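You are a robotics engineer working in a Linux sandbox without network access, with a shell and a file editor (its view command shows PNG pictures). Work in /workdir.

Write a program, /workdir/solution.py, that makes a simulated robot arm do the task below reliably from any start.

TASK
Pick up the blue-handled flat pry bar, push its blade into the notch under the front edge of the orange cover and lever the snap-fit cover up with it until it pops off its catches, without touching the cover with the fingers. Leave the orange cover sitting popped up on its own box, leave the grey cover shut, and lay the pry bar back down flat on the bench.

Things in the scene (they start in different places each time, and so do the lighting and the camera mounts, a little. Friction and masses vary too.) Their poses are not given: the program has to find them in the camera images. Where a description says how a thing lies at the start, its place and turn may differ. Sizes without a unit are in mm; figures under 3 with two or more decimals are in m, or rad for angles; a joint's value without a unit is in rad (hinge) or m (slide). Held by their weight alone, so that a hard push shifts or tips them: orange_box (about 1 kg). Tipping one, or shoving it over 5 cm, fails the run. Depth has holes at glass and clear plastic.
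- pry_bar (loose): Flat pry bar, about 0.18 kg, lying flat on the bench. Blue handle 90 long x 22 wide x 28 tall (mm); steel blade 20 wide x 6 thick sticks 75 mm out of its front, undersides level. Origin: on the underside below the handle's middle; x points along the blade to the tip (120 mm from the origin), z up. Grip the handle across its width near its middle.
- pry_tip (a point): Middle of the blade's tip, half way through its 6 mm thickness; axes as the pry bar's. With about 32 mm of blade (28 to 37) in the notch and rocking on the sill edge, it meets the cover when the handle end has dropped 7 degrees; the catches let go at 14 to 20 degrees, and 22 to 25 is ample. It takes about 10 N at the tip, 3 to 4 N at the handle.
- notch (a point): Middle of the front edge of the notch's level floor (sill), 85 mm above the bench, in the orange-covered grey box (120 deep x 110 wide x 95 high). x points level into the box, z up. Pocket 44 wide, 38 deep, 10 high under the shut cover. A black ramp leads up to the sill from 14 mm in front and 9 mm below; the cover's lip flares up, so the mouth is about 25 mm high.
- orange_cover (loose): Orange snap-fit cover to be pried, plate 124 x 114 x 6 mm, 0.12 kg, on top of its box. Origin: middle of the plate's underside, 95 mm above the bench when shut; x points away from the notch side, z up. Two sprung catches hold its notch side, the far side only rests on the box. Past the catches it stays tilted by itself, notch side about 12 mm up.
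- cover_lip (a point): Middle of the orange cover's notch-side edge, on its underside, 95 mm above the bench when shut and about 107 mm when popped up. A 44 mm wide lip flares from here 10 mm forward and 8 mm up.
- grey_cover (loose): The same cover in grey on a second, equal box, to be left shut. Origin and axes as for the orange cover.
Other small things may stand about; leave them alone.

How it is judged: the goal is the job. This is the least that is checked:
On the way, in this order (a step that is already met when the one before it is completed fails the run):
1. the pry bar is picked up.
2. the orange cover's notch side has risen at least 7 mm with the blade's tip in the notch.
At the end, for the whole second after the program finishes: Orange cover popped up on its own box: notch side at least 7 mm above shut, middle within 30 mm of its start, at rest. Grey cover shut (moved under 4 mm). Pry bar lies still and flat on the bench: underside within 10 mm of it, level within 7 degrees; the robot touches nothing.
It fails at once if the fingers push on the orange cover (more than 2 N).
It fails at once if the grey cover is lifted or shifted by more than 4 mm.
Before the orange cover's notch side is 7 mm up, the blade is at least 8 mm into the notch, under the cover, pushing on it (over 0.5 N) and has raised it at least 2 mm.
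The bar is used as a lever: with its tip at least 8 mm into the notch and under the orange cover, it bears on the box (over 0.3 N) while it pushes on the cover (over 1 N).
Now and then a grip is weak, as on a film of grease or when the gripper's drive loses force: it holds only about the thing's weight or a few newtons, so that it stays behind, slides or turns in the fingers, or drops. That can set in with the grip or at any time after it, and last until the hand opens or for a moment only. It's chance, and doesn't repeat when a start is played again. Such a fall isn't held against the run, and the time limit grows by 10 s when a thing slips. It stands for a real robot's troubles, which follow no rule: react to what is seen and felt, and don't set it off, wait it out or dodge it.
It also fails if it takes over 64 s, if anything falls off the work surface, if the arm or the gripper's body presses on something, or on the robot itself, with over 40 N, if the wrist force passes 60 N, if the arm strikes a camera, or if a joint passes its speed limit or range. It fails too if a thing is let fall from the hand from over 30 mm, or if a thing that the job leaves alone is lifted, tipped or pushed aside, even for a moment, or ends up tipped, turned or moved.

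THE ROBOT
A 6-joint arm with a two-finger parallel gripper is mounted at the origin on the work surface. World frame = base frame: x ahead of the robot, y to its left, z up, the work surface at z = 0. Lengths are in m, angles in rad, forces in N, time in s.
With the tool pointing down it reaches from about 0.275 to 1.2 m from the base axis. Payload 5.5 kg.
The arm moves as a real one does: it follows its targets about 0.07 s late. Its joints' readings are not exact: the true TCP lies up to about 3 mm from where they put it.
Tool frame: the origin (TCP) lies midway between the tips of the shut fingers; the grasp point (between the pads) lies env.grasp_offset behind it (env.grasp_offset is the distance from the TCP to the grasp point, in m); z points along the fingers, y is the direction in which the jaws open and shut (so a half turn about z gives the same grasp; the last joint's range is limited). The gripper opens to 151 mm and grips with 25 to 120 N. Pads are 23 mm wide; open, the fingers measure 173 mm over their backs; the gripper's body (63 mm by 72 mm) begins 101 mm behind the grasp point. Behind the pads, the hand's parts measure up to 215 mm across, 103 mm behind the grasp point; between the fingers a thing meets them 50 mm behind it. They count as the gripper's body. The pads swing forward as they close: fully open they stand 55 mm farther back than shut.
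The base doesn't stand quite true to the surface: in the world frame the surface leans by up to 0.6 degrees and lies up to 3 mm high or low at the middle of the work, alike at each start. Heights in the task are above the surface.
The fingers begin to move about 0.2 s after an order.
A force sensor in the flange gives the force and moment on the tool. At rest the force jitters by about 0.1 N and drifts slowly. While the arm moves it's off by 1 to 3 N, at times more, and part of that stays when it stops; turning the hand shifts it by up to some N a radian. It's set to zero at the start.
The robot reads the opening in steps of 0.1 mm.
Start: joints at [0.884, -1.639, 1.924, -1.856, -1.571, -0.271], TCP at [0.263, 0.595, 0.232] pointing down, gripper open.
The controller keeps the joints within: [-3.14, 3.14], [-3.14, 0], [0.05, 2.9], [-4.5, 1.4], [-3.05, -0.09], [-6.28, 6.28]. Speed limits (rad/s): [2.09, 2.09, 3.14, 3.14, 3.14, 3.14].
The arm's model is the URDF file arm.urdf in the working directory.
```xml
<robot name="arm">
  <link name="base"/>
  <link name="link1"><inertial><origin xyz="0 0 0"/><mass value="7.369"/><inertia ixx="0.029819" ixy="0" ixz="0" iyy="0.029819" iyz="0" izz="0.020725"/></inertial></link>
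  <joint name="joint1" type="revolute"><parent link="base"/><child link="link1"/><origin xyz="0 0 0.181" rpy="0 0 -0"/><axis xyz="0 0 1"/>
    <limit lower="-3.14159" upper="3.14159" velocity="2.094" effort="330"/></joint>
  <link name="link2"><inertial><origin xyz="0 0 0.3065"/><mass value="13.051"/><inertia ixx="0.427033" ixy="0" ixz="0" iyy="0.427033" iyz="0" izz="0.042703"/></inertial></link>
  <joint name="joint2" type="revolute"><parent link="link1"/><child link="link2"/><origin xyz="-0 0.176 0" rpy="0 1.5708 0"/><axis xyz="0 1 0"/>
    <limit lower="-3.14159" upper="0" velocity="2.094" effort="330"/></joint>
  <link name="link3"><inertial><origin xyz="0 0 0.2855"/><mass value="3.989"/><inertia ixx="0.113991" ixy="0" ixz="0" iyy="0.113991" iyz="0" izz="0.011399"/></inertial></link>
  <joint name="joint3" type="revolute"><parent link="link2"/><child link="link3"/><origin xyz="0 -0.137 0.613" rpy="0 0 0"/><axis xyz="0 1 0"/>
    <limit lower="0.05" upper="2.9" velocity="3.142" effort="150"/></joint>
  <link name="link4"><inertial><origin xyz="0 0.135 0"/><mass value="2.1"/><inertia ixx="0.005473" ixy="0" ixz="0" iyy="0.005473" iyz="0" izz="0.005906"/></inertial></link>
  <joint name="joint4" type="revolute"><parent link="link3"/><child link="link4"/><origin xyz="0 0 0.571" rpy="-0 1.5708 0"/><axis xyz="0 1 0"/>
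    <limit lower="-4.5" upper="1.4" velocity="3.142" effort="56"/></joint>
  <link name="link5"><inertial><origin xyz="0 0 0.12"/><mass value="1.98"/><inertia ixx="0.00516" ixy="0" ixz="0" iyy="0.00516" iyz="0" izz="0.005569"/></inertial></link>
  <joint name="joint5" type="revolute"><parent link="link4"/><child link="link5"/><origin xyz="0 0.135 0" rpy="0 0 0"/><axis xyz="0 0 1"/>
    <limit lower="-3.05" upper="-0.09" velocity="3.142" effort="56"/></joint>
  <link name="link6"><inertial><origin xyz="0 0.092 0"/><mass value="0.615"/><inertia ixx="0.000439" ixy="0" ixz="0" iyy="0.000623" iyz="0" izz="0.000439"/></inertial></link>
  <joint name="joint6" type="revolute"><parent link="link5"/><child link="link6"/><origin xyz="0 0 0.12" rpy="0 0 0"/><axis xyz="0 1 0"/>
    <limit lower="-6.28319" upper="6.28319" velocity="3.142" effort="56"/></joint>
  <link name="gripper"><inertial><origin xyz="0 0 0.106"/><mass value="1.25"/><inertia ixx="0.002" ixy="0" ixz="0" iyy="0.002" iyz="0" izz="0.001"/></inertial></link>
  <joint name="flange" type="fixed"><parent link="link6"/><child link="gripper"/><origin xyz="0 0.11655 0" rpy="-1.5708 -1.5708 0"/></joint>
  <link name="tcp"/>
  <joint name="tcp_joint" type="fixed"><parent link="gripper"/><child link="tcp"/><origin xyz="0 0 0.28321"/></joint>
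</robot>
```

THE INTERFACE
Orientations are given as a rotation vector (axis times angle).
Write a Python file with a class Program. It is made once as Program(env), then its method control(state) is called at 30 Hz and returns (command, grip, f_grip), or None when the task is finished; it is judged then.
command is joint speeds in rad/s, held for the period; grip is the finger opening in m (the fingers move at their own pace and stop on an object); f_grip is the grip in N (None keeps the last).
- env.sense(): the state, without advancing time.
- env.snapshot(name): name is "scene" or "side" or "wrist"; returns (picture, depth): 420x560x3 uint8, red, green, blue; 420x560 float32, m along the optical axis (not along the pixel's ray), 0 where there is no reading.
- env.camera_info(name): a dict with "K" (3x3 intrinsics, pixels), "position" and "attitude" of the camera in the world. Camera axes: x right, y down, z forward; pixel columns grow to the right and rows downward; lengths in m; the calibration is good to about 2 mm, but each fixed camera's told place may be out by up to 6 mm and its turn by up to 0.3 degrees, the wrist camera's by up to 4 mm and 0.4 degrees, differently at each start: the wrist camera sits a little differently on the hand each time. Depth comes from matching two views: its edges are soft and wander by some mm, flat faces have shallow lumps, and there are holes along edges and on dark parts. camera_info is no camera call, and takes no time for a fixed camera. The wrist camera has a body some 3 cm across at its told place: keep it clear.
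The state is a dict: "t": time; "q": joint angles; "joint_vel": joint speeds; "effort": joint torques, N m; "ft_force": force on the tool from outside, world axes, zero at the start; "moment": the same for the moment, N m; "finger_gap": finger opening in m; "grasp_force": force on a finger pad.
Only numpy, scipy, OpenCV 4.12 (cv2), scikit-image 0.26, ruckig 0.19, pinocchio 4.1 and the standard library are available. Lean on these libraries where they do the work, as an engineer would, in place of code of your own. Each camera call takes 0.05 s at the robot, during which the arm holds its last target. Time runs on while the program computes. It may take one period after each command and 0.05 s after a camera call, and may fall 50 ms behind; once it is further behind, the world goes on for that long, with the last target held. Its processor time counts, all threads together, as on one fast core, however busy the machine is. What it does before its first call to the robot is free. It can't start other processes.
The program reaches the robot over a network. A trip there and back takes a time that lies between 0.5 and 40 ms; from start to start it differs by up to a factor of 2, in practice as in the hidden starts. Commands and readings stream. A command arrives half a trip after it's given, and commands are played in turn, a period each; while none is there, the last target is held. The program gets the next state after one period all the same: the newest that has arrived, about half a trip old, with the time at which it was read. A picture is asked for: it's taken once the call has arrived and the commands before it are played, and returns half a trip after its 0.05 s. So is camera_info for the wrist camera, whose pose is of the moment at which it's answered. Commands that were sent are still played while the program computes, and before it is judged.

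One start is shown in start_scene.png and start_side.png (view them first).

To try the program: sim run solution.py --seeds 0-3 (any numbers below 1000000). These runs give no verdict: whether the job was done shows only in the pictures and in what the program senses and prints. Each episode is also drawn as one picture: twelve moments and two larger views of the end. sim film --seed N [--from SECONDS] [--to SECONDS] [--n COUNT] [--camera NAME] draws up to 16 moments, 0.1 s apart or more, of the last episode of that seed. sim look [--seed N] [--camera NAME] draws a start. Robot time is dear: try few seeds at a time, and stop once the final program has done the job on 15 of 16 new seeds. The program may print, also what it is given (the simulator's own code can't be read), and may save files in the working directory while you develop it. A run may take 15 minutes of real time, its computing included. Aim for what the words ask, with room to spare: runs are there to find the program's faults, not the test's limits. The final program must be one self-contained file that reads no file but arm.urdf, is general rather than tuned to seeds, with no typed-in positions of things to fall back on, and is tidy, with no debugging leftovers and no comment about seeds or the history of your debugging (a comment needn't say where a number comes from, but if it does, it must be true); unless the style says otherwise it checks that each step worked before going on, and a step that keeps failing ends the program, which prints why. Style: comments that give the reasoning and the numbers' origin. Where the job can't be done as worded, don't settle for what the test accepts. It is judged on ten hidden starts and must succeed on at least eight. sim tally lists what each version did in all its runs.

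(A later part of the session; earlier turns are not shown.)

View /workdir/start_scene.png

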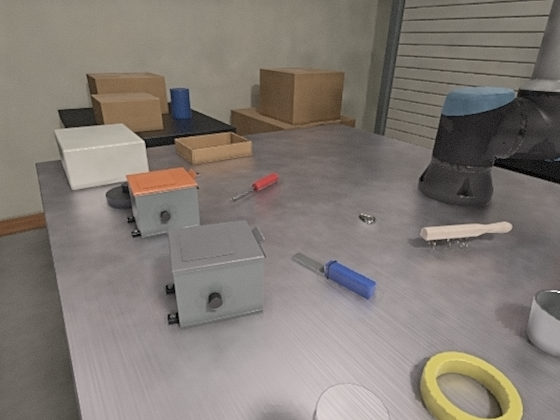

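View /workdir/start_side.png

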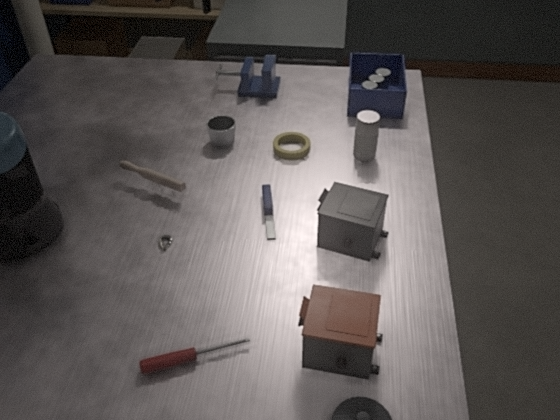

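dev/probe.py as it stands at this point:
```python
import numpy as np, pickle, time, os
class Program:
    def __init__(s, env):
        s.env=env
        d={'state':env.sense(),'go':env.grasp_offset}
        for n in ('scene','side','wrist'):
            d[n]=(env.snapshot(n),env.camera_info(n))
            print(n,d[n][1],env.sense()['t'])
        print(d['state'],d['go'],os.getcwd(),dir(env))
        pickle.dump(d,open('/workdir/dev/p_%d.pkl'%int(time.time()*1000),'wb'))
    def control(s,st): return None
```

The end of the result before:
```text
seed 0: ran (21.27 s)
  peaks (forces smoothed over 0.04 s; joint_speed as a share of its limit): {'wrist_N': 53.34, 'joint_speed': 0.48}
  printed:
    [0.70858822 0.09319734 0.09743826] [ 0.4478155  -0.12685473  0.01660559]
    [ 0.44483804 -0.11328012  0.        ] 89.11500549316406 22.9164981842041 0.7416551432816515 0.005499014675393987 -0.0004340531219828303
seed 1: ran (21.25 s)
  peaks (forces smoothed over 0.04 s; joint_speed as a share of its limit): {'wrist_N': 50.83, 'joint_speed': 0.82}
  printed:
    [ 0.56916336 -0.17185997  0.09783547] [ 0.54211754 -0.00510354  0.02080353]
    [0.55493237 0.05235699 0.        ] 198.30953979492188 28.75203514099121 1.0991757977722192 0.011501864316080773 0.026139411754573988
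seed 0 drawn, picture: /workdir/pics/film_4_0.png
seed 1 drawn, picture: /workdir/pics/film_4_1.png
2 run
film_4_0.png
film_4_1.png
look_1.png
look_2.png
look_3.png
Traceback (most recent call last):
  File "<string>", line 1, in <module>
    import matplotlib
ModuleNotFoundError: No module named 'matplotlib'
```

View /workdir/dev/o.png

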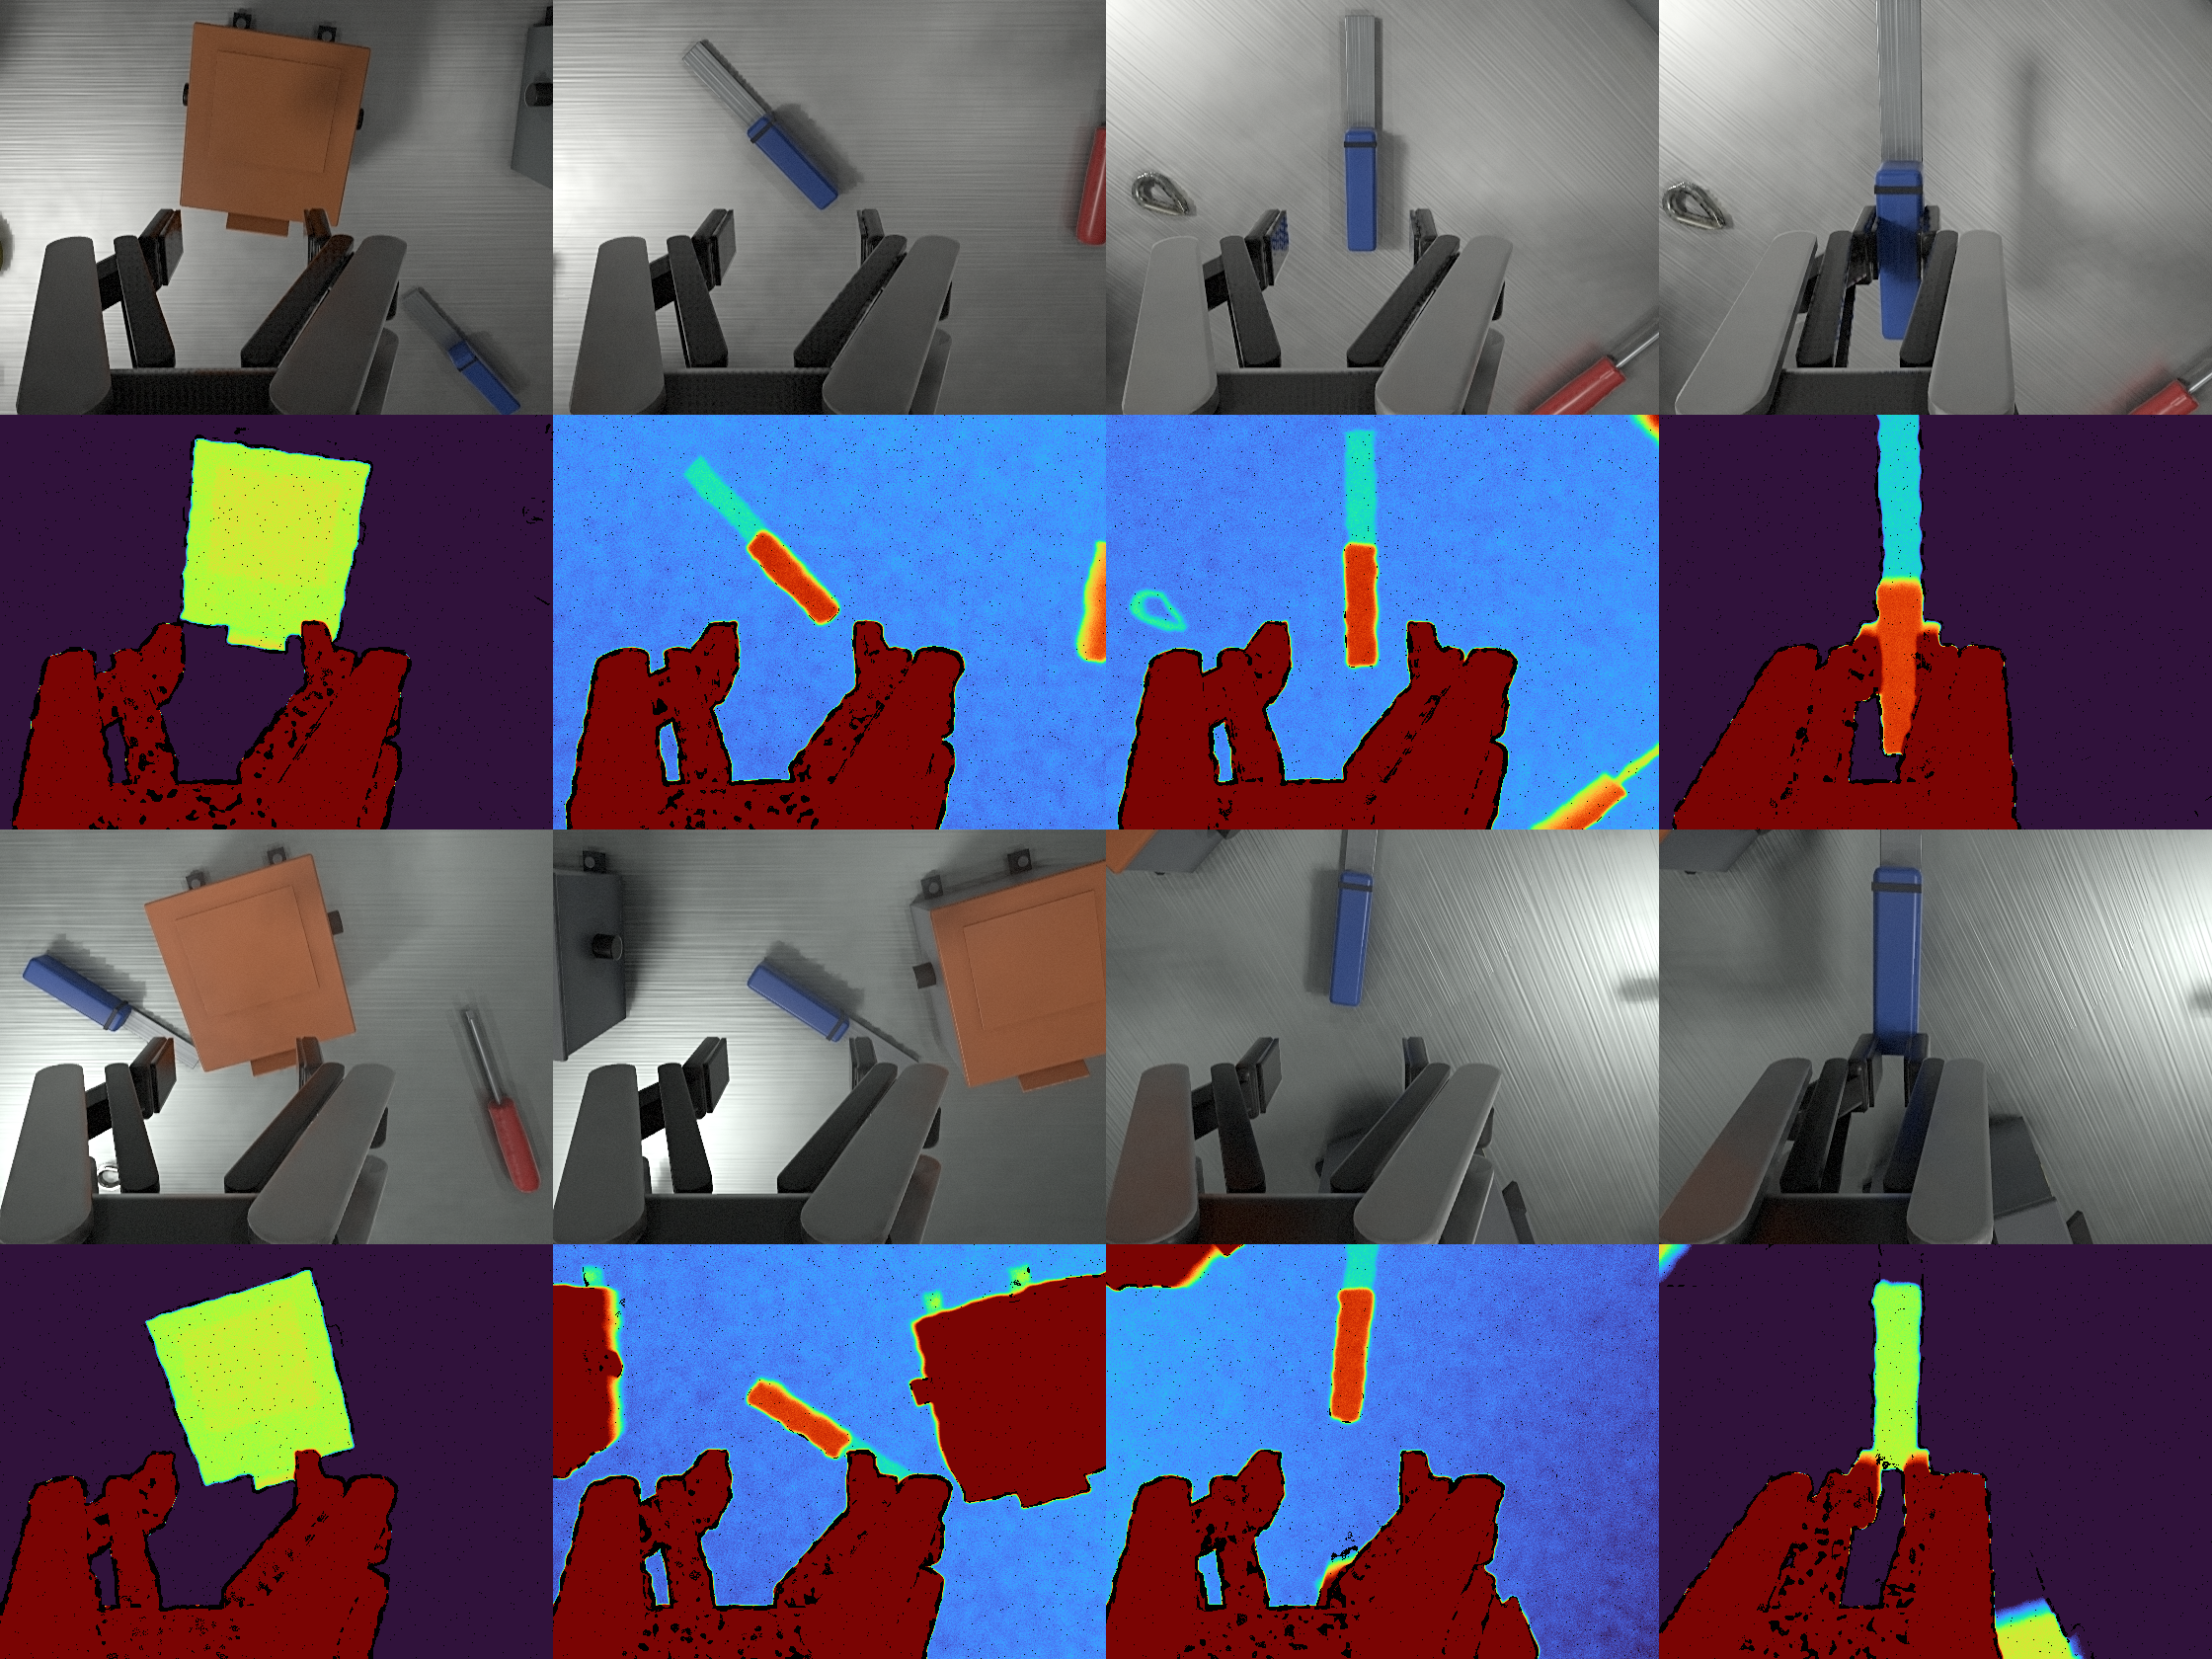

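```bash
cd /workdir; cat > dev/v3.py <<'E'
import pickle,glob,numpy as np,pinocchio as pin
np.set_printoptions(precision=3,suppress=True,linewidth=200)
m=pin.buildModelFromUrdf('arm.urdf');D=m.createData()
def fk(q):
    pin.framesForwardKinematics(m,D,q);return D.oMf[m.getFrameId('tcp')].copy()
sh,log=pickle.load(open(sorted(glob.glob('dev/q_*.pkl'))[0],'rb'))
for i,(st,q) in enumerate(log):
    if i%6==0 or i>520 and i%2==0: print(i,'%.2f'%st['t'],(fk(q).translation*1000).round(1),((fk(st['q']).translation-fk(q).translation)*1000).round(2),st['ft_force'].round(2),st['moment'],'%.4f %.1f'%(st['finger_gap'],st['grasp_force']))
E
python3 dev/v3.py
```

View /workdir/pics/film_4_0.png

```text
0 0.00 [262.6 594.6 232. ] [0. 0. 0.] [0. 0. 0.] [-0.    -0.001  0.   ] 0.1508 0.0
6 0.32 [266.1 590.5 231.6] [-2.42  2.82  0.25] [-0.96  0.37  0.47] [ 0.094  0.103 -0.001] 0.1508 0.0
12 0.52 [286.7 566.7 229.6] [-9.74 11.32  1.  ] [-1.01  1.62 -0.64] [ 0.214  0.167 -0.002] 0.1282 0.0
18 0.72 [330.4 516.  225.2] [-18.13  21.17   1.88] [-1.25  0.9  -0.44] [ 0.214  0.135 -0.011] 0.0914 0.0
24 0.92 [394.6 441.5 218.7] [-24.7   28.97   2.6 ] [ 0.52 -0.05 -1.61] [ 0.131  0.055 -0.004] 0.0604 0.0
30 1.12 [470.6 353.4 211. ] [-27.7   32.61   2.97] [ 1.29  0.26 -0.15] [ 0.012 -0.049 -0.014] 0.0600 0.0
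36 1.32 [546.5 265.3 203.3] [-26.4   31.06   2.8 ] [ 2.12 -2.   -1.04] [-0.105 -0.173 -0.028] 0.0600 0.0
42 1.52 [610.7 190.9 196.9] [-21.09  24.69   2.21] [ 5.33 -2.62 -0.31] [-0.244 -0.253 -0.045] 0.0600 0.0
48 1.72 [654.5 140.1 192.4] [-13.13  15.24   1.29] [ 6.13 -3.5  -0.6 ] [-0.334 -0.329 -0.055] 0.0600 0.0
54 1.92 [675.  116.3 190.4] [-4.98  5.68  0.48] [ 6.24 -5.31 -0.  ] [-0.326 -0.312 -0.061] 0.0600 0.0
60 2.12 [678.6 112.2 190. ] [-0.19  0.14 -0.07] [ 4.55 -4.71 -0.5 ] [-0.232 -0.202 -0.054] 0.0600 0.0
66 2.32 [678.6 112.2 190. ] [ 0.01 -0.03 -0.02] [ 4.41 -4.06 -0.8 ] [-0.153 -0.14  -0.044] 0.0600 0.0
72 2.59 [678.  111.6 189.9] [0.56 0.58 0.05] [ 4.57 -3.9  -0.88] [-0.118 -0.174 -0.049] 0.0600 0.0
78 2.79 [665.2  98.4 188.8] [6.73 7.01 0.49] [ 6.09 -3.03 -0.58] [ 0.012 -0.31  -0.059] 0.0600 0.0
84 2.99 [630.2  62.  185.8] [15.   15.41  1.3 ] [ 5.73 -4.45 -0.1 ] [ 0.017 -0.332 -0.056] 0.0600 0.0
90 3.19 [577.6   7.6 181.2] [20.13 20.66  1.81] [ 5.43 -4.8   0.36] [-0.095 -0.256 -0.056] 0.0600 0.0
96 3.39 [521.1 -51.  176.3] [19.86 20.38  1.82] [ 3.86 -5.1   0.25] [-0.213 -0.104 -0.046] 0.0600 0.0
102 3.59 [475.9 -97.7 172.4] [14.28 14.7   1.3 ] [ 4.   -4.67 -0.37] [-0.292 -0.027 -0.06 ] 0.0600 0.0
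108 3.79 [ 452.2 -122.3  170.4] [6.09 6.2  0.62] [ 4.04 -6.05  0.02] [-0.337  0.026 -0.058] 0.0600 0.0
114 3.99 [ 447.8 -126.9  170. ] [0.32 0.25 0.05] [ 4.32 -4.24  0.09] [-0.217 -0.073 -0.053] 0.0600 0.0
120 4.19 [ 447.8 -126.9  170. ] [-0.01 -0.03  0.01] [ 4.61 -4.02 -0.09] [-0.127 -0.154 -0.048] 0.0600 0.0
126 4.47 [ 447.8 -126.8  169.9] [-0.   -0.02  0.06] [ 4.75 -3.91 -0.34] [-0.134 -0.155 -0.05 ] 0.0600 0.0
132 4.67 [ 448.  -126.3  168.7] [-0.06 -0.3   0.71] [ 4.58 -4.61 -0.4 ] [-0.137 -0.136 -0.061] 0.0600 0.0
138 4.87 [ 448.4 -124.6  164.8] [-0.16 -0.76  1.72] [ 4.65 -4.85  0.22] [-0.161 -0.141 -0.045] 0.0600 0.0
144 5.07 [ 449.2 -121.8  158.2] [-0.27 -1.17  2.66] [ 4.75 -4.56 -0.39] [-0.134 -0.147 -0.055] 0.0600 0.0
150 5.27 [ 450.2 -118.   149.7] [-0.36 -1.42  3.22] [ 4.73 -4.19  0.33] [-0.121 -0.133 -0.049] 0.0600 0.0
156 5.47 [ 451.3 -114.   140.3] [-0.38 -1.45  3.34] [ 3.27 -2.42  0.26] [-0.08  -0.117 -0.037] 0.0600 0.0
162 5.67 [ 452.3 -110.3  131.8] [-0.35 -1.26  2.91] [ 4.14 -1.91  0.78] [-0.051 -0.122 -0.031] 0.0600 0.0
168 5.87 [ 453.1 -107.4  125.2] [-0.27 -0.89  2.11] [ 3.18 -1.74  0.32] [-0.036 -0.103 -0.017] 0.0600 0.0
174 6.07 [ 453.5 -105.8  121.3] [-0.16 -0.44  1.05] [ 2.45 -0.48  0.22] [-0.026 -0.076 -0.014] 0.0600 0.0
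180 6.27 [ 453.7 -105.2  120.1] [-0.06 -0.08  0.21] [ 2.18 -1.39 -0.29] [-0.031 -0.075 -0.01 ] 0.0600 0.0
186 6.47 [ 453.7 -105.2  120. ] [-0.01  0.01 -0.01] [ 2.28 -0.84  0.16] [-0.031 -0.068 -0.008] 0.0600 0.0
192 6.67 [ 453.7 -105.2  120. ] [ 0. -0.  0.] [ 2.38 -1.03 -0.05] [-0.024 -0.08  -0.014] 0.0600 0.0
198 6.94 [ 453.7 -105.2  117.8] [ 0.06 -0.04  1.53] [ 2.3  -0.73  0.51] [-0.022 -0.07  -0.01 ] 0.0600 0.0
204 7.14 [ 453.7 -105.2  106.2] [ 0.15 -0.1   5.5 ] [ 2.02 -0.34  1.58] [-0.005 -0.046 -0.024] 0.0600 0.0
210 7.34 [ 453.7 -105.2   84. ] [ 0.11 -0.07  8.96] [ 2.85 -1.42  0.61] [-0.032 -0.052 -0.005] 0.0600 0.0
216 7.54 [ 453.7 -105.2   56.2] [ 0.08 -0.05 10.21] [ 2.46  0.05 -0.03] [-0.022 -0.059 -0.013] 0.0600 0.0
222 7.74 [ 453.7 -105.2   30.4] [-0.03  0.02  8.61] [ 2.04 -0.25 -0.04] [-0.01  -0.064 -0.016] 0.0600 0.0
228 7.94 [ 453.7 -105.2   13.1] [-0.12  0.07  4.94] [ 1.91 -0.66 -0.17] [-0.028 -0.06  -0.01 ] 0.0600 0.0
234 8.14 [ 453.7 -105.2    6.9] [-0.14  0.08  1.14] [ 2.08 -0.71  0.07] [-0.012 -0.07  -0.012] 0.0600 0.0
240 8.34 [ 453.7 -105.2    6.6] [-0.04  0.03 -0.05] [ 1.89 -0.84  0.79] [-0.027 -0.062 -0.019] 0.0600 0.0
246 8.54 [ 453.7 -105.2    6.6] [ 0. -0. -0.] [ 2.14 -0.9   0.56] [-0.025 -0.052 -0.008] 0.0600 0.0
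252 8.81 [ 453.7 -105.2    6.6] [ 0. -0.  0.] [ 2.02 -1.07  0.55] [-0.027 -0.056 -0.01 ] 0.0600 0.0
258 9.01 [ 453.7 -105.2    6.6] [ 0. -0.  0.] [ 2.01 -0.91  0.32] [-0.032 -0.05  -0.016] 0.0310 0.0
264 9.21 [ 453.7 -105.2    6.6] [ 0.92 -0.66  0.86] [ 0.52 -0.42 14.27] [0.22  0.483 0.013] 0.0172 82.6
270 9.41 [ 453.7 -105.2    6.6] [ 0.92 -0.66  0.86] [ 0.64 -0.16 14.34] [0.221 0.475 0.026] 0.0172 82.6
276 9.61 [ 453.7 -105.2    6.6] [ 0.92 -0.66  0.86] [ 0.8  -0.34 14.25] [0.214 0.465 0.018] 0.0172 82.6
282 9.81 [ 453.7 -105.2    6.6] [ 0.92 -0.66  0.86] [ 0.61 -0.44 14.33] [0.211 0.466 0.027] 0.0172 82.6
288 10.13 [ 453.7 -105.2   11.4] [-0.05  0.02 -3.2 ] [ 2.67 -0.38 -3.43] [-0.002 -0.014 -0.017] 0.0171 81.8
294 10.33 [ 453.7 -105.2   33.1] [-0.39  0.25 -9.82] [ 2.66 -0.98 -3.62] [-0.057 -0.07  -0.022] 0.0171 81.8
300 10.53 [ 453.7 -105.2   63.5] [ -0.17   0.12 -11.09] [ 2.5  -1.31 -2.11] [-0.062 -0.059 -0.015] 0.0171 81.8
306 10.73 [ 453.7 -105.2   85.2] [ 0.06 -0.03 -6.  ] [ 2.28 -1.26 -1.58] [-0.046 -0.044 -0.014] 0.0171 81.8
312 10.93 [ 453.7 -105.2   90. ] [ 0.08 -0.04 -0.32] [ 2.27 -0.96 -2.28] [-0.038 -0.048 -0.011] 0.0171 81.8
318 11.13 [ 453.7 -105.2   90. ] [-0.13  0.09 -0.13] [ 2.31 -1.12 -2.89] [-0.046 -0.056 -0.008] 0.0171 81.8
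324 11.33 [ 453.7 -105.2   90. ] [-0.15  0.1  -0.16] [ 2.09 -0.82 -2.8 ] [-0.056 -0.06  -0.018] 0.0171 81.8
330 11.53 [ 453.7 -105.2   90. ] [-0.15  0.1  -0.16] [ 1.97 -0.88 -2.44] [-0.057 -0.061 -0.016] 0.0171 81.8
336 11.80 [ 453.7 -105.2   90. ] [-0.14  0.08 -0.16] [ 2.49 -0.66 -2.65] [-0.05  -0.065 -0.021] 0.0171 81.8
342 12.00 [ 453.7 -105.2   90. ] [-0.12  0.13 -0.16] [ 2.68 -0.9  -2.79] [-0.084 -0.053 -0.022] 0.0171 81.8
348 12.20 [ 453.7 -105.2   90. ] [-0.12  0.15 -0.16] [ 2.69 -0.76 -1.94] [-0.159  0.056 -0.024] 0.0171 81.8
354 12.40 [ 453.7 -105.2   90. ] [-0.16  0.18 -0.17] [ 1.71 -0.38 -1.82] [-0.307  0.234 -0.032] 0.0171 81.8
360 12.60 [ 453.7 -105.2   90. ] [-0.15  0.14 -0.16] [ 2.99 -0.13 -0.8 ] [-0.49   0.438 -0.04 ] 0.0171 81.8
366 12.80 [ 453.7 -105.2   90. ] [-0.17  0.12 -0.17] [ 2.55 -0.17 -0.62] [-0.67   0.649 -0.044] 0.0171 81.8
372 13.00 [ 453.7 -105.2   90. ] [-0.18  0.1  -0.18] [ 2.58 -1.26 -0.09] [-0.85   0.85  -0.057] 0.0171 81.8
378 13.20 [ 453.7 -105.2   90. ] [-0.17  0.08 -0.19] [ 2.16 -0.89  0.45] [-0.976  1.005 -0.057] 0.0171 81.8
384 13.40 [ 453.7 -105.2   90. ] [-0.17  0.07 -0.19] [ 1.55 -1.07  0.3 ] [-1.042  1.099 -0.051] 0.0171 81.8
390 13.60 [ 453.7 -105.2   90. ] [-0.13  0.05 -0.17] [ 1.51 -0.85  0.41] [-1.044  1.101 -0.048] 0.0171 81.8
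396 13.80 [ 453.7 -105.2   90. ] [-0.13  0.1  -0.16] [ 1.58 -0.92  0.39] [-1.045  1.097 -0.052] 0.0171 81.8
402 14.00 [ 453.7 -105.2   90. ] [-0.12  0.11 -0.16] [ 1.87 -0.76  0.36] [-1.031  1.096 -0.056] 0.0171 81.8
408 14.20 [ 453.7 -105.2   90. ] [-0.12  0.11 -0.16] [ 1.87 -0.72  0.34] [-1.041  1.099 -0.043] 0.0171 81.8
414 14.47 [ 453.7 -105.2   88.7] [-0.12  0.09  0.73] [ 1.75 -1.2   0.77] [-1.046  1.104 -0.052] 0.0171 81.8
420 14.67 [ 453.7 -105.2   81.5] [-0.14 -0.02  3.18] [ 1.88 -1.09  0.72] [-0.973  1.028 -0.057] 0.0171 81.8
426 14.87 [ 453.7 -105.2   67.8] [-0.17 -0.02  5.34] [ 1.48 -1.57 -0.37] [-0.827  0.839 -0.055] 0.0171 81.8
432 15.07 [ 453.7 -105.2   50.6] [-0.18  0.05  6.13] [ 1.79 -0.77  0.19] [-0.596  0.562 -0.04 ] 0.0171 81.8
438 15.27 [ 453.7 -105.2   34.7] [-0.18  0.15  5.19] [ 2.33 -0.77 -1.38] [-0.334  0.268 -0.03 ] 0.0171 81.8
444 15.47 [ 453.7 -105.2   24.1] [-0.18  0.22  2.92] [ 2.2  -0.59 -2.01] [-0.13   0.032 -0.015] 0.0171 81.8
450 15.67 [ 453.7 -105.2   20.2] [-0.18  0.24  0.54] [ 3.31 -0.56 -2.53] [-0.036 -0.096 -0.018] 0.0171 81.8
456 15.87 [ 453.7 -105.2   20. ] [-0.15  0.16 -0.17] [ 2.56 -0.39 -1.93] [-0.041 -0.08  -0.028] 0.0171 81.8
462 16.07 [ 453.7 -105.2   19.9] [-0.15  0.11 -0.07] [ 2.72 -0.66 -2.13] [-0.036 -0.071 -0.017] 0.0171 81.8
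468 16.27 [ 453.7 -105.2   19.5] [-0.15  0.1   0.05] [ 2.51 -0.8  -1.7 ] [-0.037 -0.067 -0.028] 0.0171 81.8
474 16.47 [ 453.7 -105.2   18.7] [-0.15  0.1   0.19] [ 2.18 -0.65 -1.81] [-0.047 -0.073 -0.022] 0.0171 81.8
480 16.67 [ 453.7 -105.2   17.5] [-0.15  0.1   0.33] [ 2.33 -0.36 -1.85] [-0.035 -0.071 -0.021] 0.0171 81.8
486 16.87 [ 453.7 -105.2   16. ] [-0.15  0.1   0.44] [ 2.49 -0.57 -2.02] [-0.038 -0.069 -0.014] 0.0171 81.8
492 17.07 [ 453.7 -105.2   14.2] [-0.15  0.1   0.52] [ 2.43 -1.07 -1.74] [-0.046 -0.06  -0.013] 0.0171 81.8
498 17.27 [ 453.7 -105.2   12.3] [-0.15  0.1   0.56] [ 2.28 -0.96 -1.94] [-0.051 -0.052 -0.015] 0.0171 81.8
504 17.47 [ 453.7 -105.2   10.4] [-0.15  0.1   0.54] [ 2.22 -1.75 -1.99] [-0.069 -0.047 -0.014] 0.0171 81.8
510 17.67 [ 453.7 -105.2    8.6] [-0.15  0.1   0.48] [ 1.59 -1.44 -2.32] [-0.077 -0.05  -0.006] 0.0171 81.8
516 17.87 [ 453.7 -105.2    7.1] [-0.11  0.07  0.43] [ 0.93 -0.08  6.49] [ 0.215  0.365 -0.009] 0.0171 83.1
522 18.07 [ 453.7 -105.2    5.9] [ 1.05 -0.76  1.44] [-3.38  2.6  28.37] [1.198 2.164 0.077] 0.0171 86.2
524 18.13 [ 453.7 -105.2    5.6] [ 1.36 -0.98  1.7 ] [-4.4   2.79 33.69] [1.413 2.561 0.089] 0.0171 87.0
526 18.20 [ 453.7 -105.2    5.3] [ 1.63 -1.18  1.93] [-5.27  2.94 37.84] [1.563 2.896 0.107] 0.0171 87.6
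528 18.27 [ 453.7 -105.2    5.1] [ 1.87 -1.35  2.12] [-5.95  3.35 41.69] [1.709 3.144 0.125] 0.0171 88.2
530 18.33 [ 453.7 -105.2    4.9] [ 2.07 -1.49  2.27] [-6.16  3.13 45.04] [1.809 3.362 0.135] 0.0171 88.6
532 18.40 [ 453.7 -105.2    4.8] [ 2.23 -1.61  2.39] [-6.55  3.47 47.49] [1.887 3.514 0.144] 0.0171 89.0
534 18.47 [ 453.7 -105.2    4.7] [ 2.36 -1.7   2.47] [-6.89  3.46 49.17] [1.949 3.624 0.151] 0.0171 89.3
536 18.53 [ 453.7 -105.2    4.6] [ 2.45 -1.77  2.53] [-7.11  3.63 50.9 ] [1.993 3.692 0.159] 0.0171 89.4
538 18.60 [ 453.7 -105.2    4.6] [ 2.51 -1.82  2.57] [-7.51  3.75 51.72] [2.006 3.736 0.166] 0.0171 89.5
540 18.67 [ 453.7 -105.2    4.6] [ 2.55 -1.84  2.58] [-7.54  3.78 51.73] [2.027 3.756 0.167] 0.0171 89.6
542 18.73 [ 453.7 -105.2    4.6] [ 2.57 -1.85  2.58] [-7.47  4.16 52.34] [2.072 3.852 0.161] 0.0171 89.6
544 18.80 [ 453.7 -105.2    4.6] [ 2.57 -1.86  2.59] [-7.65  3.9  51.91] [2.091 3.867 0.156] 0.0171 89.6
546 18.87 [ 453.7 -105.2    4.6] [ 2.57 -1.85  2.59] [-7.46  3.91 52.28] [2.082 3.85  0.159] 0.0171 89.6
548 18.93 [ 453.7 -105.2    4.6] [ 2.57 -1.85  2.59] [-7.58  3.88 52.03] [2.072 3.844 0.166] 0.0171 89.6
550 19.00 [ 453.7 -105.2    4.6] [ 2.57 -1.85  2.59] [-7.71  3.67 52.23] [2.086 3.848 0.166] 0.0171 89.6
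552 19.07 [ 453.7 -105.2    4.6] [ 2.57 -1.85  2.58] [-7.59  3.94 52.1 ] [2.081 3.833 0.156] 0.0171 89.6
554 19.13 [ 453.7 -105.2    4.6] [ 2.58 -1.85  2.59] [-7.35  3.93 52.17] [2.08  3.842 0.163] 0.0171 89.6
556 19.20 [ 453.7 -105.2    4.6] [ 2.58 -1.85  2.59] [-7.4   3.76 52.15] [2.089 3.836 0.163] 0.0171 89.6
558 19.27 [ 453.7 -105.2    4.6] [ 2.57 -1.85  2.59] [-7.53  3.94 52.08] [2.086 3.84  0.152] 0.0171 89.6
560 19.33 [ 453.7 -105.2    4.6] [ 2.57 -1.85  2.59] [-7.72  4.   51.85] [2.076 3.839 0.168] 0.0171 89.6
562 19.40 [ 453.7 -105.2    4.6] [ 2.57 -1.85  2.59] [-7.69  3.69 52.17] [2.088 3.834 0.158] 0.0171 89.6
564 19.47 [ 453.7 -105.2    4.6] [ 2.57 -1.85  2.58] [-7.74  3.91 52.2 ] [2.089 3.835 0.162] 0.0171 89.6
566 19.53 [ 453.7 -105.2    4.6] [ 1.54 -1.07  1.49] [ 1.87 -0.65 -0.49] [ 0.037  0.014 -0.018] 0.0248 0.0
568 19.60 [ 453.7 -105.2    4.6] [ 0.24 -0.16  0.3 ] [ 2.68 -0.22 -0.21] [ 0.022 -0.039 -0.025] 0.0354 0.0
570 19.67 [ 453.7 -105.2    4.6] [ 0.03 -0.02  0.06] [ 2.42 -0.25  0.28] [-0.006 -0.058 -0.023] 0.0461 0.0
572 19.73 [ 453.7 -105.2    4.6] [ 0.01 -0.    0.02] [ 2.72 -0.51  0.76] [-0.009 -0.066 -0.017] 0.0568 0.0
574 19.80 [ 453.7 -105.2    4.6] [ 0.01 -0.    0.01] [ 2.73 -0.18  0.5 ] [-0.01  -0.08  -0.024] 0.0599 0.0
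576 19.87 [ 453.7 -105.2    4.6] [ 0. -0.  0.] [ 2.71 -0.77  0.54] [-0.011 -0.076 -0.018] 0.0599 0.0
578 19.93 [ 453.7 -105.2    4.6] [ 0. -0.  0.] [ 2.63 -0.26  0.14] [-0.008 -0.085 -0.017] 0.0599 0.0
```

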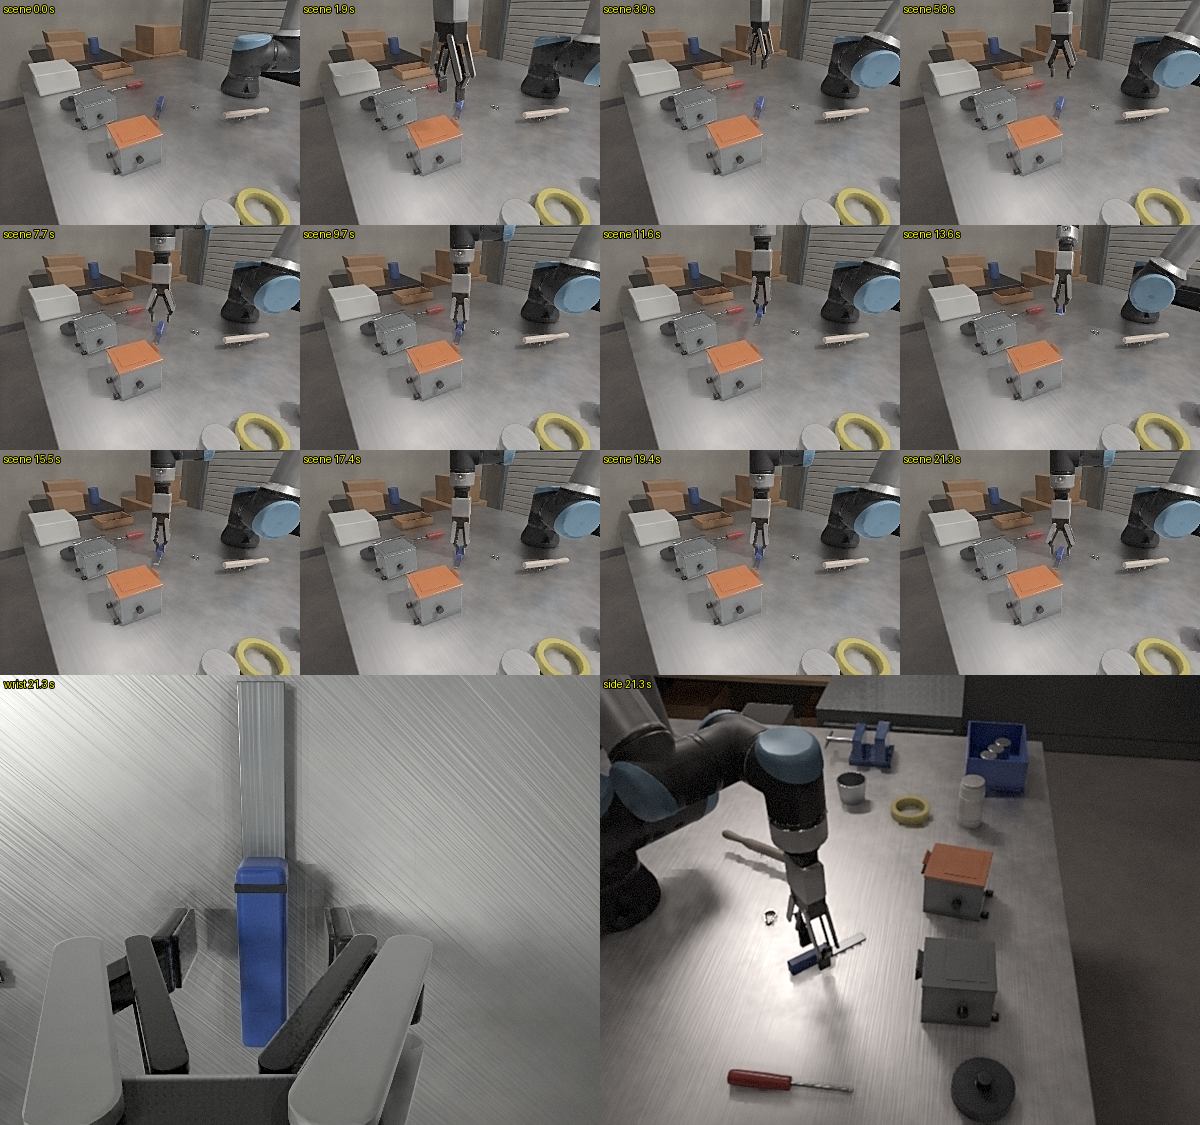

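```bash
cd /workdir; sim run dev/probe.py --seeds 2-13 | grep -c ran; cat > dev/v4.py <<'E'
import pickle,glob,numpy as np,pinocchio as pin,cv2
from scipy.spatial.transform import Rotation as Ro
np.set_printoptions(precision=3,suppress=True,linewidth=200)
m=pin.buildModelFromUrdf('arm.urdf');D=m.createData()
def fk(q):
    pin.framesForwardKinematics(m,D,q);return D.oMf[m.getFrameId('tcp')].copy()
for f in sorted(glob.glob('dev/q_*.pkl')):
    sh,log=pickle.load(open(f,'rb'))
    for k,(im,dp,ci,st) in sh.items():
        i=[j for j,l in enumerate(log) if l[0]['t']==st['t']][-1]; L=[l[0] for l in log[max(0,i-3):i+1]]
        R=fk(st['q']).rotation
        print(k,R[:,0],np.mean([l['ft_force'] for l in L],0),np.mean([l['moment'] for l in L],0),st['finger_gap'])
    im,dp,ci,st=sh['held'];T=fk(st['q'])
    K=ci['K'];v,u=np.mgrid[:420,:560]
    P=np.dstack([(u-K[0,2])/K[0,0]*dp,(v-K[1,2])/K[1,1]*dp,dp])@Ro.from_rotvec(ci['attitude']).as_matrix().T+ci['position']
    P=(P-T.translation)@T.rotation*1000; h=cv2.cvtColor(im,cv2.COLOR_RGB2HSV)
    for r in list(range(0,150,20))+list(range(150,200,2))+list(range(200,350,10)):
        print(r,P[r,243],h[r,243],end=' | ')
    print()
r=[]
for f in sorted(glob.glob('dev/p_*.pkl'))[2:]:
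    r.append(pickle.load(open(f,'rb'))['side'][0][0][...,::-1])
cv2.imwrite('dev/o.png',np.vstack([np.hstack(r[i:i+4]) for i in (0,4,8)]))
E
python3 dev/v4.py
```

View /workdir/dev/o.png

```text
12
side [ 0.404  0.915 -0.   ] [0. 0. 0.] [-0.    -0.001  0.   ] 0.15079199999999998
scene [ 0.404  0.915 -0.   ] [0. 0. 0.] [-0.    -0.001  0.   ] 0.15079199999999998
cover [ 1. -0. -0.] [ 4.38  -4.189 -0.868] [-0.152 -0.137 -0.048] 0.060049
bar [ 1. -0.  0.] [ 4.812 -3.996 -0.132] [-0.133 -0.156 -0.052] 0.060049
bar2 [ 0.737  0.676 -0.   ] [ 2.399 -0.934  0.005] [-0.027 -0.076 -0.019] 0.060049
pre [ 0.737  0.676 -0.   ] [ 2.009 -0.895  0.504] [-0.026 -0.057 -0.012] 0.060049
held0 [0.737 0.676 0.   ] [ 0.568 -0.322 14.316] [0.215 0.471 0.023] 0.017201
sheld [0.737 0.676 0.   ] [ 0.568 -0.322 14.316] [0.215 0.471 0.023] 0.017201
held [ 0.737  0.676 -0.   ] [ 2.021 -0.691 -2.717] [-0.055 -0.056 -0.012] 0.017098
held2 [0.679 0.622 0.389] [ 1.754 -0.73   0.44 ] [-1.036  1.094 -0.05 ] 0.017098
0 [105.71    0.984   4.426] [ 80   6 124] | 20 [97.372  0.846  3.331] [ 90   6 122] | 40 [88.929  0.657  2.809] [ 90   4 124] | 60 [80.299  0.329  3.907] [ 80   6 131] | 80 [71.399  0.045  4.374] [ 90   6 132] | 100 [62.352 -0.139  3.598] [ 90   6 129] | 120 [53.22  -0.274  2.184] [ 90   6 128] | 140 [43.51  -0.638  3.364] [ 98   9 116] | 150 [38.615 -0.783  3.493] [100   8 101] | 152 [37.703 -0.779  3.143] [105  11  97] | 154 [36.684 -0.822  3.32 ] [102  13  97] | 156 [35.687 -0.854  3.37 ] [102  14  93] | 158 [34.879 -0.806  2.523] [105  16  96] | 160 [33.873 -0.84   2.606] [107  24  94] | 162 [33.042 -0.804  1.888] [112  48  95] | 164 [32.643 -0.6   -0.706] [112  74  93] | 166 [32.904 -0.151 -6.054] [113  80 105] | 168 [32.868  0.171 -9.953] [112  87 112] | 170 [ 32.736   0.446 -13.327] [112  95 126] | 172 [ 32.336   0.614 -15.493] [111 140 115] | 174 [ 31.777   0.72  -16.958] [111 145 130] | 176 [ 30.709   0.644 -16.387] [111 159 122] | 178 [ 30.2     0.763 -17.998] [112 146 131] | 180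 [ 29.367   0.768 -18.334] [112 140 137] | 182 [ 28.803   0.863 -19.672] [112 148 126] | 184 [ 27.556   0.729 -18.472] [111 144 129] | 186 [ 26.661   0.714 -18.586] [112 135 121] | 188 [ 25.717   0.684 -18.535] [112 112  89] | 190 [ 25.041   0.739 -19.426] [110  50  61] | 192 [ 24.112   0.714 -19.433] [105  11  48] | 194 [ 22.999   0.633 -18.823] [109  58  48] | 196 [ 22.283   0.674 -19.562] [111 111  83] | 198 [ 21.568   0.715 -20.291] [111 127 124] | 200 [ 20.077   0.526 -18.499] [111 149 125] | 210 [ 15.745   0.514 -19.791] [112 142 131] | 220 [ 11.085   0.417 -20.175] [112 147 123] | 230 [  5.55    0.117 -18.385] [112 169  62] | 240 [ -0.072  -0.172 -16.763] [112 127  66] | 250 [ -4.626  -0.197 -17.97 ] [112 138  61] | 260 [ -8.826  -0.146 -19.983] [112 148  62] | 270 [-14.483  -0.391 -18.899] [112 146  68] | 280 [-20.024  -0.593 -18.3  ] [112 161  76] | 290 [-24.584  -0.599 -19.744] [112 148 114] | 300 [-30.333  -0.814 -19.062] [111 149 125] | 310 [-34.987  -0.827 -20.443] [112 152 124] | 320 [-40.572  -0.991 -20.316] [111 153 127] | 330 [-46.237  -1.157 -20.202] [111 151 130] | 340 [-52.539  -1.407 -19.27 ] [112 147 125] | 
side [ 0.404  0.915 -0.   ] [0. 0. 0.] [0.007 0.005 0.003] 0.15079199999999998
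scene [ 0.404  0.915 -0.   ] [0. 0. 0.] [0.007 0.005 0.003] 0.15079199999999998
cover [ 1. -0. -0.] [-4.71   0.185 -0.465] [ 0.002  0.043 -0.021] 0.060049
bar [ 1.  0. -0.] [-4.67  -0.294  0.09 ] [-0.     0.032 -0.025] 0.060049
bar2 [-0.454 -0.891  0.   ] [-5.343  7.096  0.131] [ 0.037  0.037 -0.143] 0.060049
pre [-0.454 -0.891  0.   ] [-4.724  7.317  0.608] [ 0.03   0.039 -0.141] 0.060049
held0 [-0.454 -0.891 -0.   ] [-7.159  6.327 17.492] [-0.201  1.008 -0.161] 0.014008
sheld [-0.454 -0.891 -0.   ] [-7.159  6.327 17.492] [-0.201  1.008 -0.161] 0.014008
held [-0.454 -0.891  0.   ] [-4.229  7.193 -2.074] [ 0.126 -0.031 -0.134] 0.013595999999999999
held2 [-0.418 -0.821  0.389] [-4.124  8.082 -2.169] [ 1.398 -0.736 -0.135] 0.013595999999999999
0 [106.953  -0.019  16.873] [ 98  10 102] | 20 [98.229 -0.258 16.861] [98 11 94] | 40 [88.94   0.615  3.224] [112 124  99] | 60 [80.398  0.988 -4.129] [111  30  59] | 80 [71.854  0.777 -4.421] [112 138 116] | 100 [63.157  0.599 -5.153] [112 135 121] | 120 [54.122  0.303 -4.582] [112 145 116] | 140 [45.222  0.207 -6.383] [111 141 123] | 150 [40.432  0.021 -5.72 ] [111 142 124] | 152 [39.637  0.059 -6.447] [111 147 120] | 154 [38.52  -0.042 -5.594] [111 150 117] | 156 [37.699 -0.015 -6.195] [111 142 124] | 158 [36.467 -0.159 -4.869] [111 154 116] | 160 [35.807 -0.065 -6.221] [111 145 121] | 162 [34.619 -0.185 -5.167] [111 150 117] | 164 [33.833 -0.144 -5.927] [112 149 118] | 166 [32.875 -0.17  -5.928] [111 149 120] | 168 [  83.102   19.083 -221.983] [111 144 124] | 170 [31.042 -0.189 -6.308] [111 150 119] | 172 [29.754 -0.333 -4.993] [111 148 121] | 174 [29.039 -0.267 -6.026] [111 147 123] | 176 [28.028 -0.308 -5.868] [111 151 120] | 178 [26.885 -0.393 -5.216] [111 152 119] | 180 [26.272 -0.295 -6.607] [112 150 121] | 182 [25.219 -0.348 -6.319] [111 145 125] | 184 [24.093 -0.423 -5.786] [111 146 122] | 186 [23.3   -0.388 -6.475] [111 153 118] | 188 [22.011 -0.513 -5.396] [111 157 115] | 190 [21.428 -0.41  -6.824] [111 155 115] | 192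 [19.964 -0.586 -5.191] [112 150 117] | 194 [19.223 -0.534 -6.062] [112 149 116] | 196 [17.995 -0.632 -5.292] [111 147 116] | 198 [16.998 -0.657 -5.312] [111 150 112] | 200 [16.299 -0.594 -6.305] [111 148 110] | 210 [11.479 -0.671 -6.986] [113 157  52] | 220 [ 6.412 -0.802 -7.081] [111 197  31] | 230 [  83.102   19.083 -221.983] [ 96  12 108] | 240 [-43.127 -10.151  89.467] [68 10 99] | 250 [-49.984 -10.177  87.506] [ 75  10 100] | 260 [-59.899 -10.842  92.243] [68 11 91] | 270 [-67.459 -10.975  91.346] [70  9 85] | 280 [-75.852 -11.257  91.963] [75 13 76] | 290 [  83.102   19.083 -221.983] [80 12 62] | 300 [  83.102   19.083 -221.983] [105  27  57] | 310 [  7.118   6.267 -92.305] [110  56  41] | 320 [  12.582    7.632 -106.993] [109  73  28] | 330 [  13.471    8.183 -113.354] [111  78  23] | 340 [  13.82     8.614 -118.444] [105  36  28] |
```

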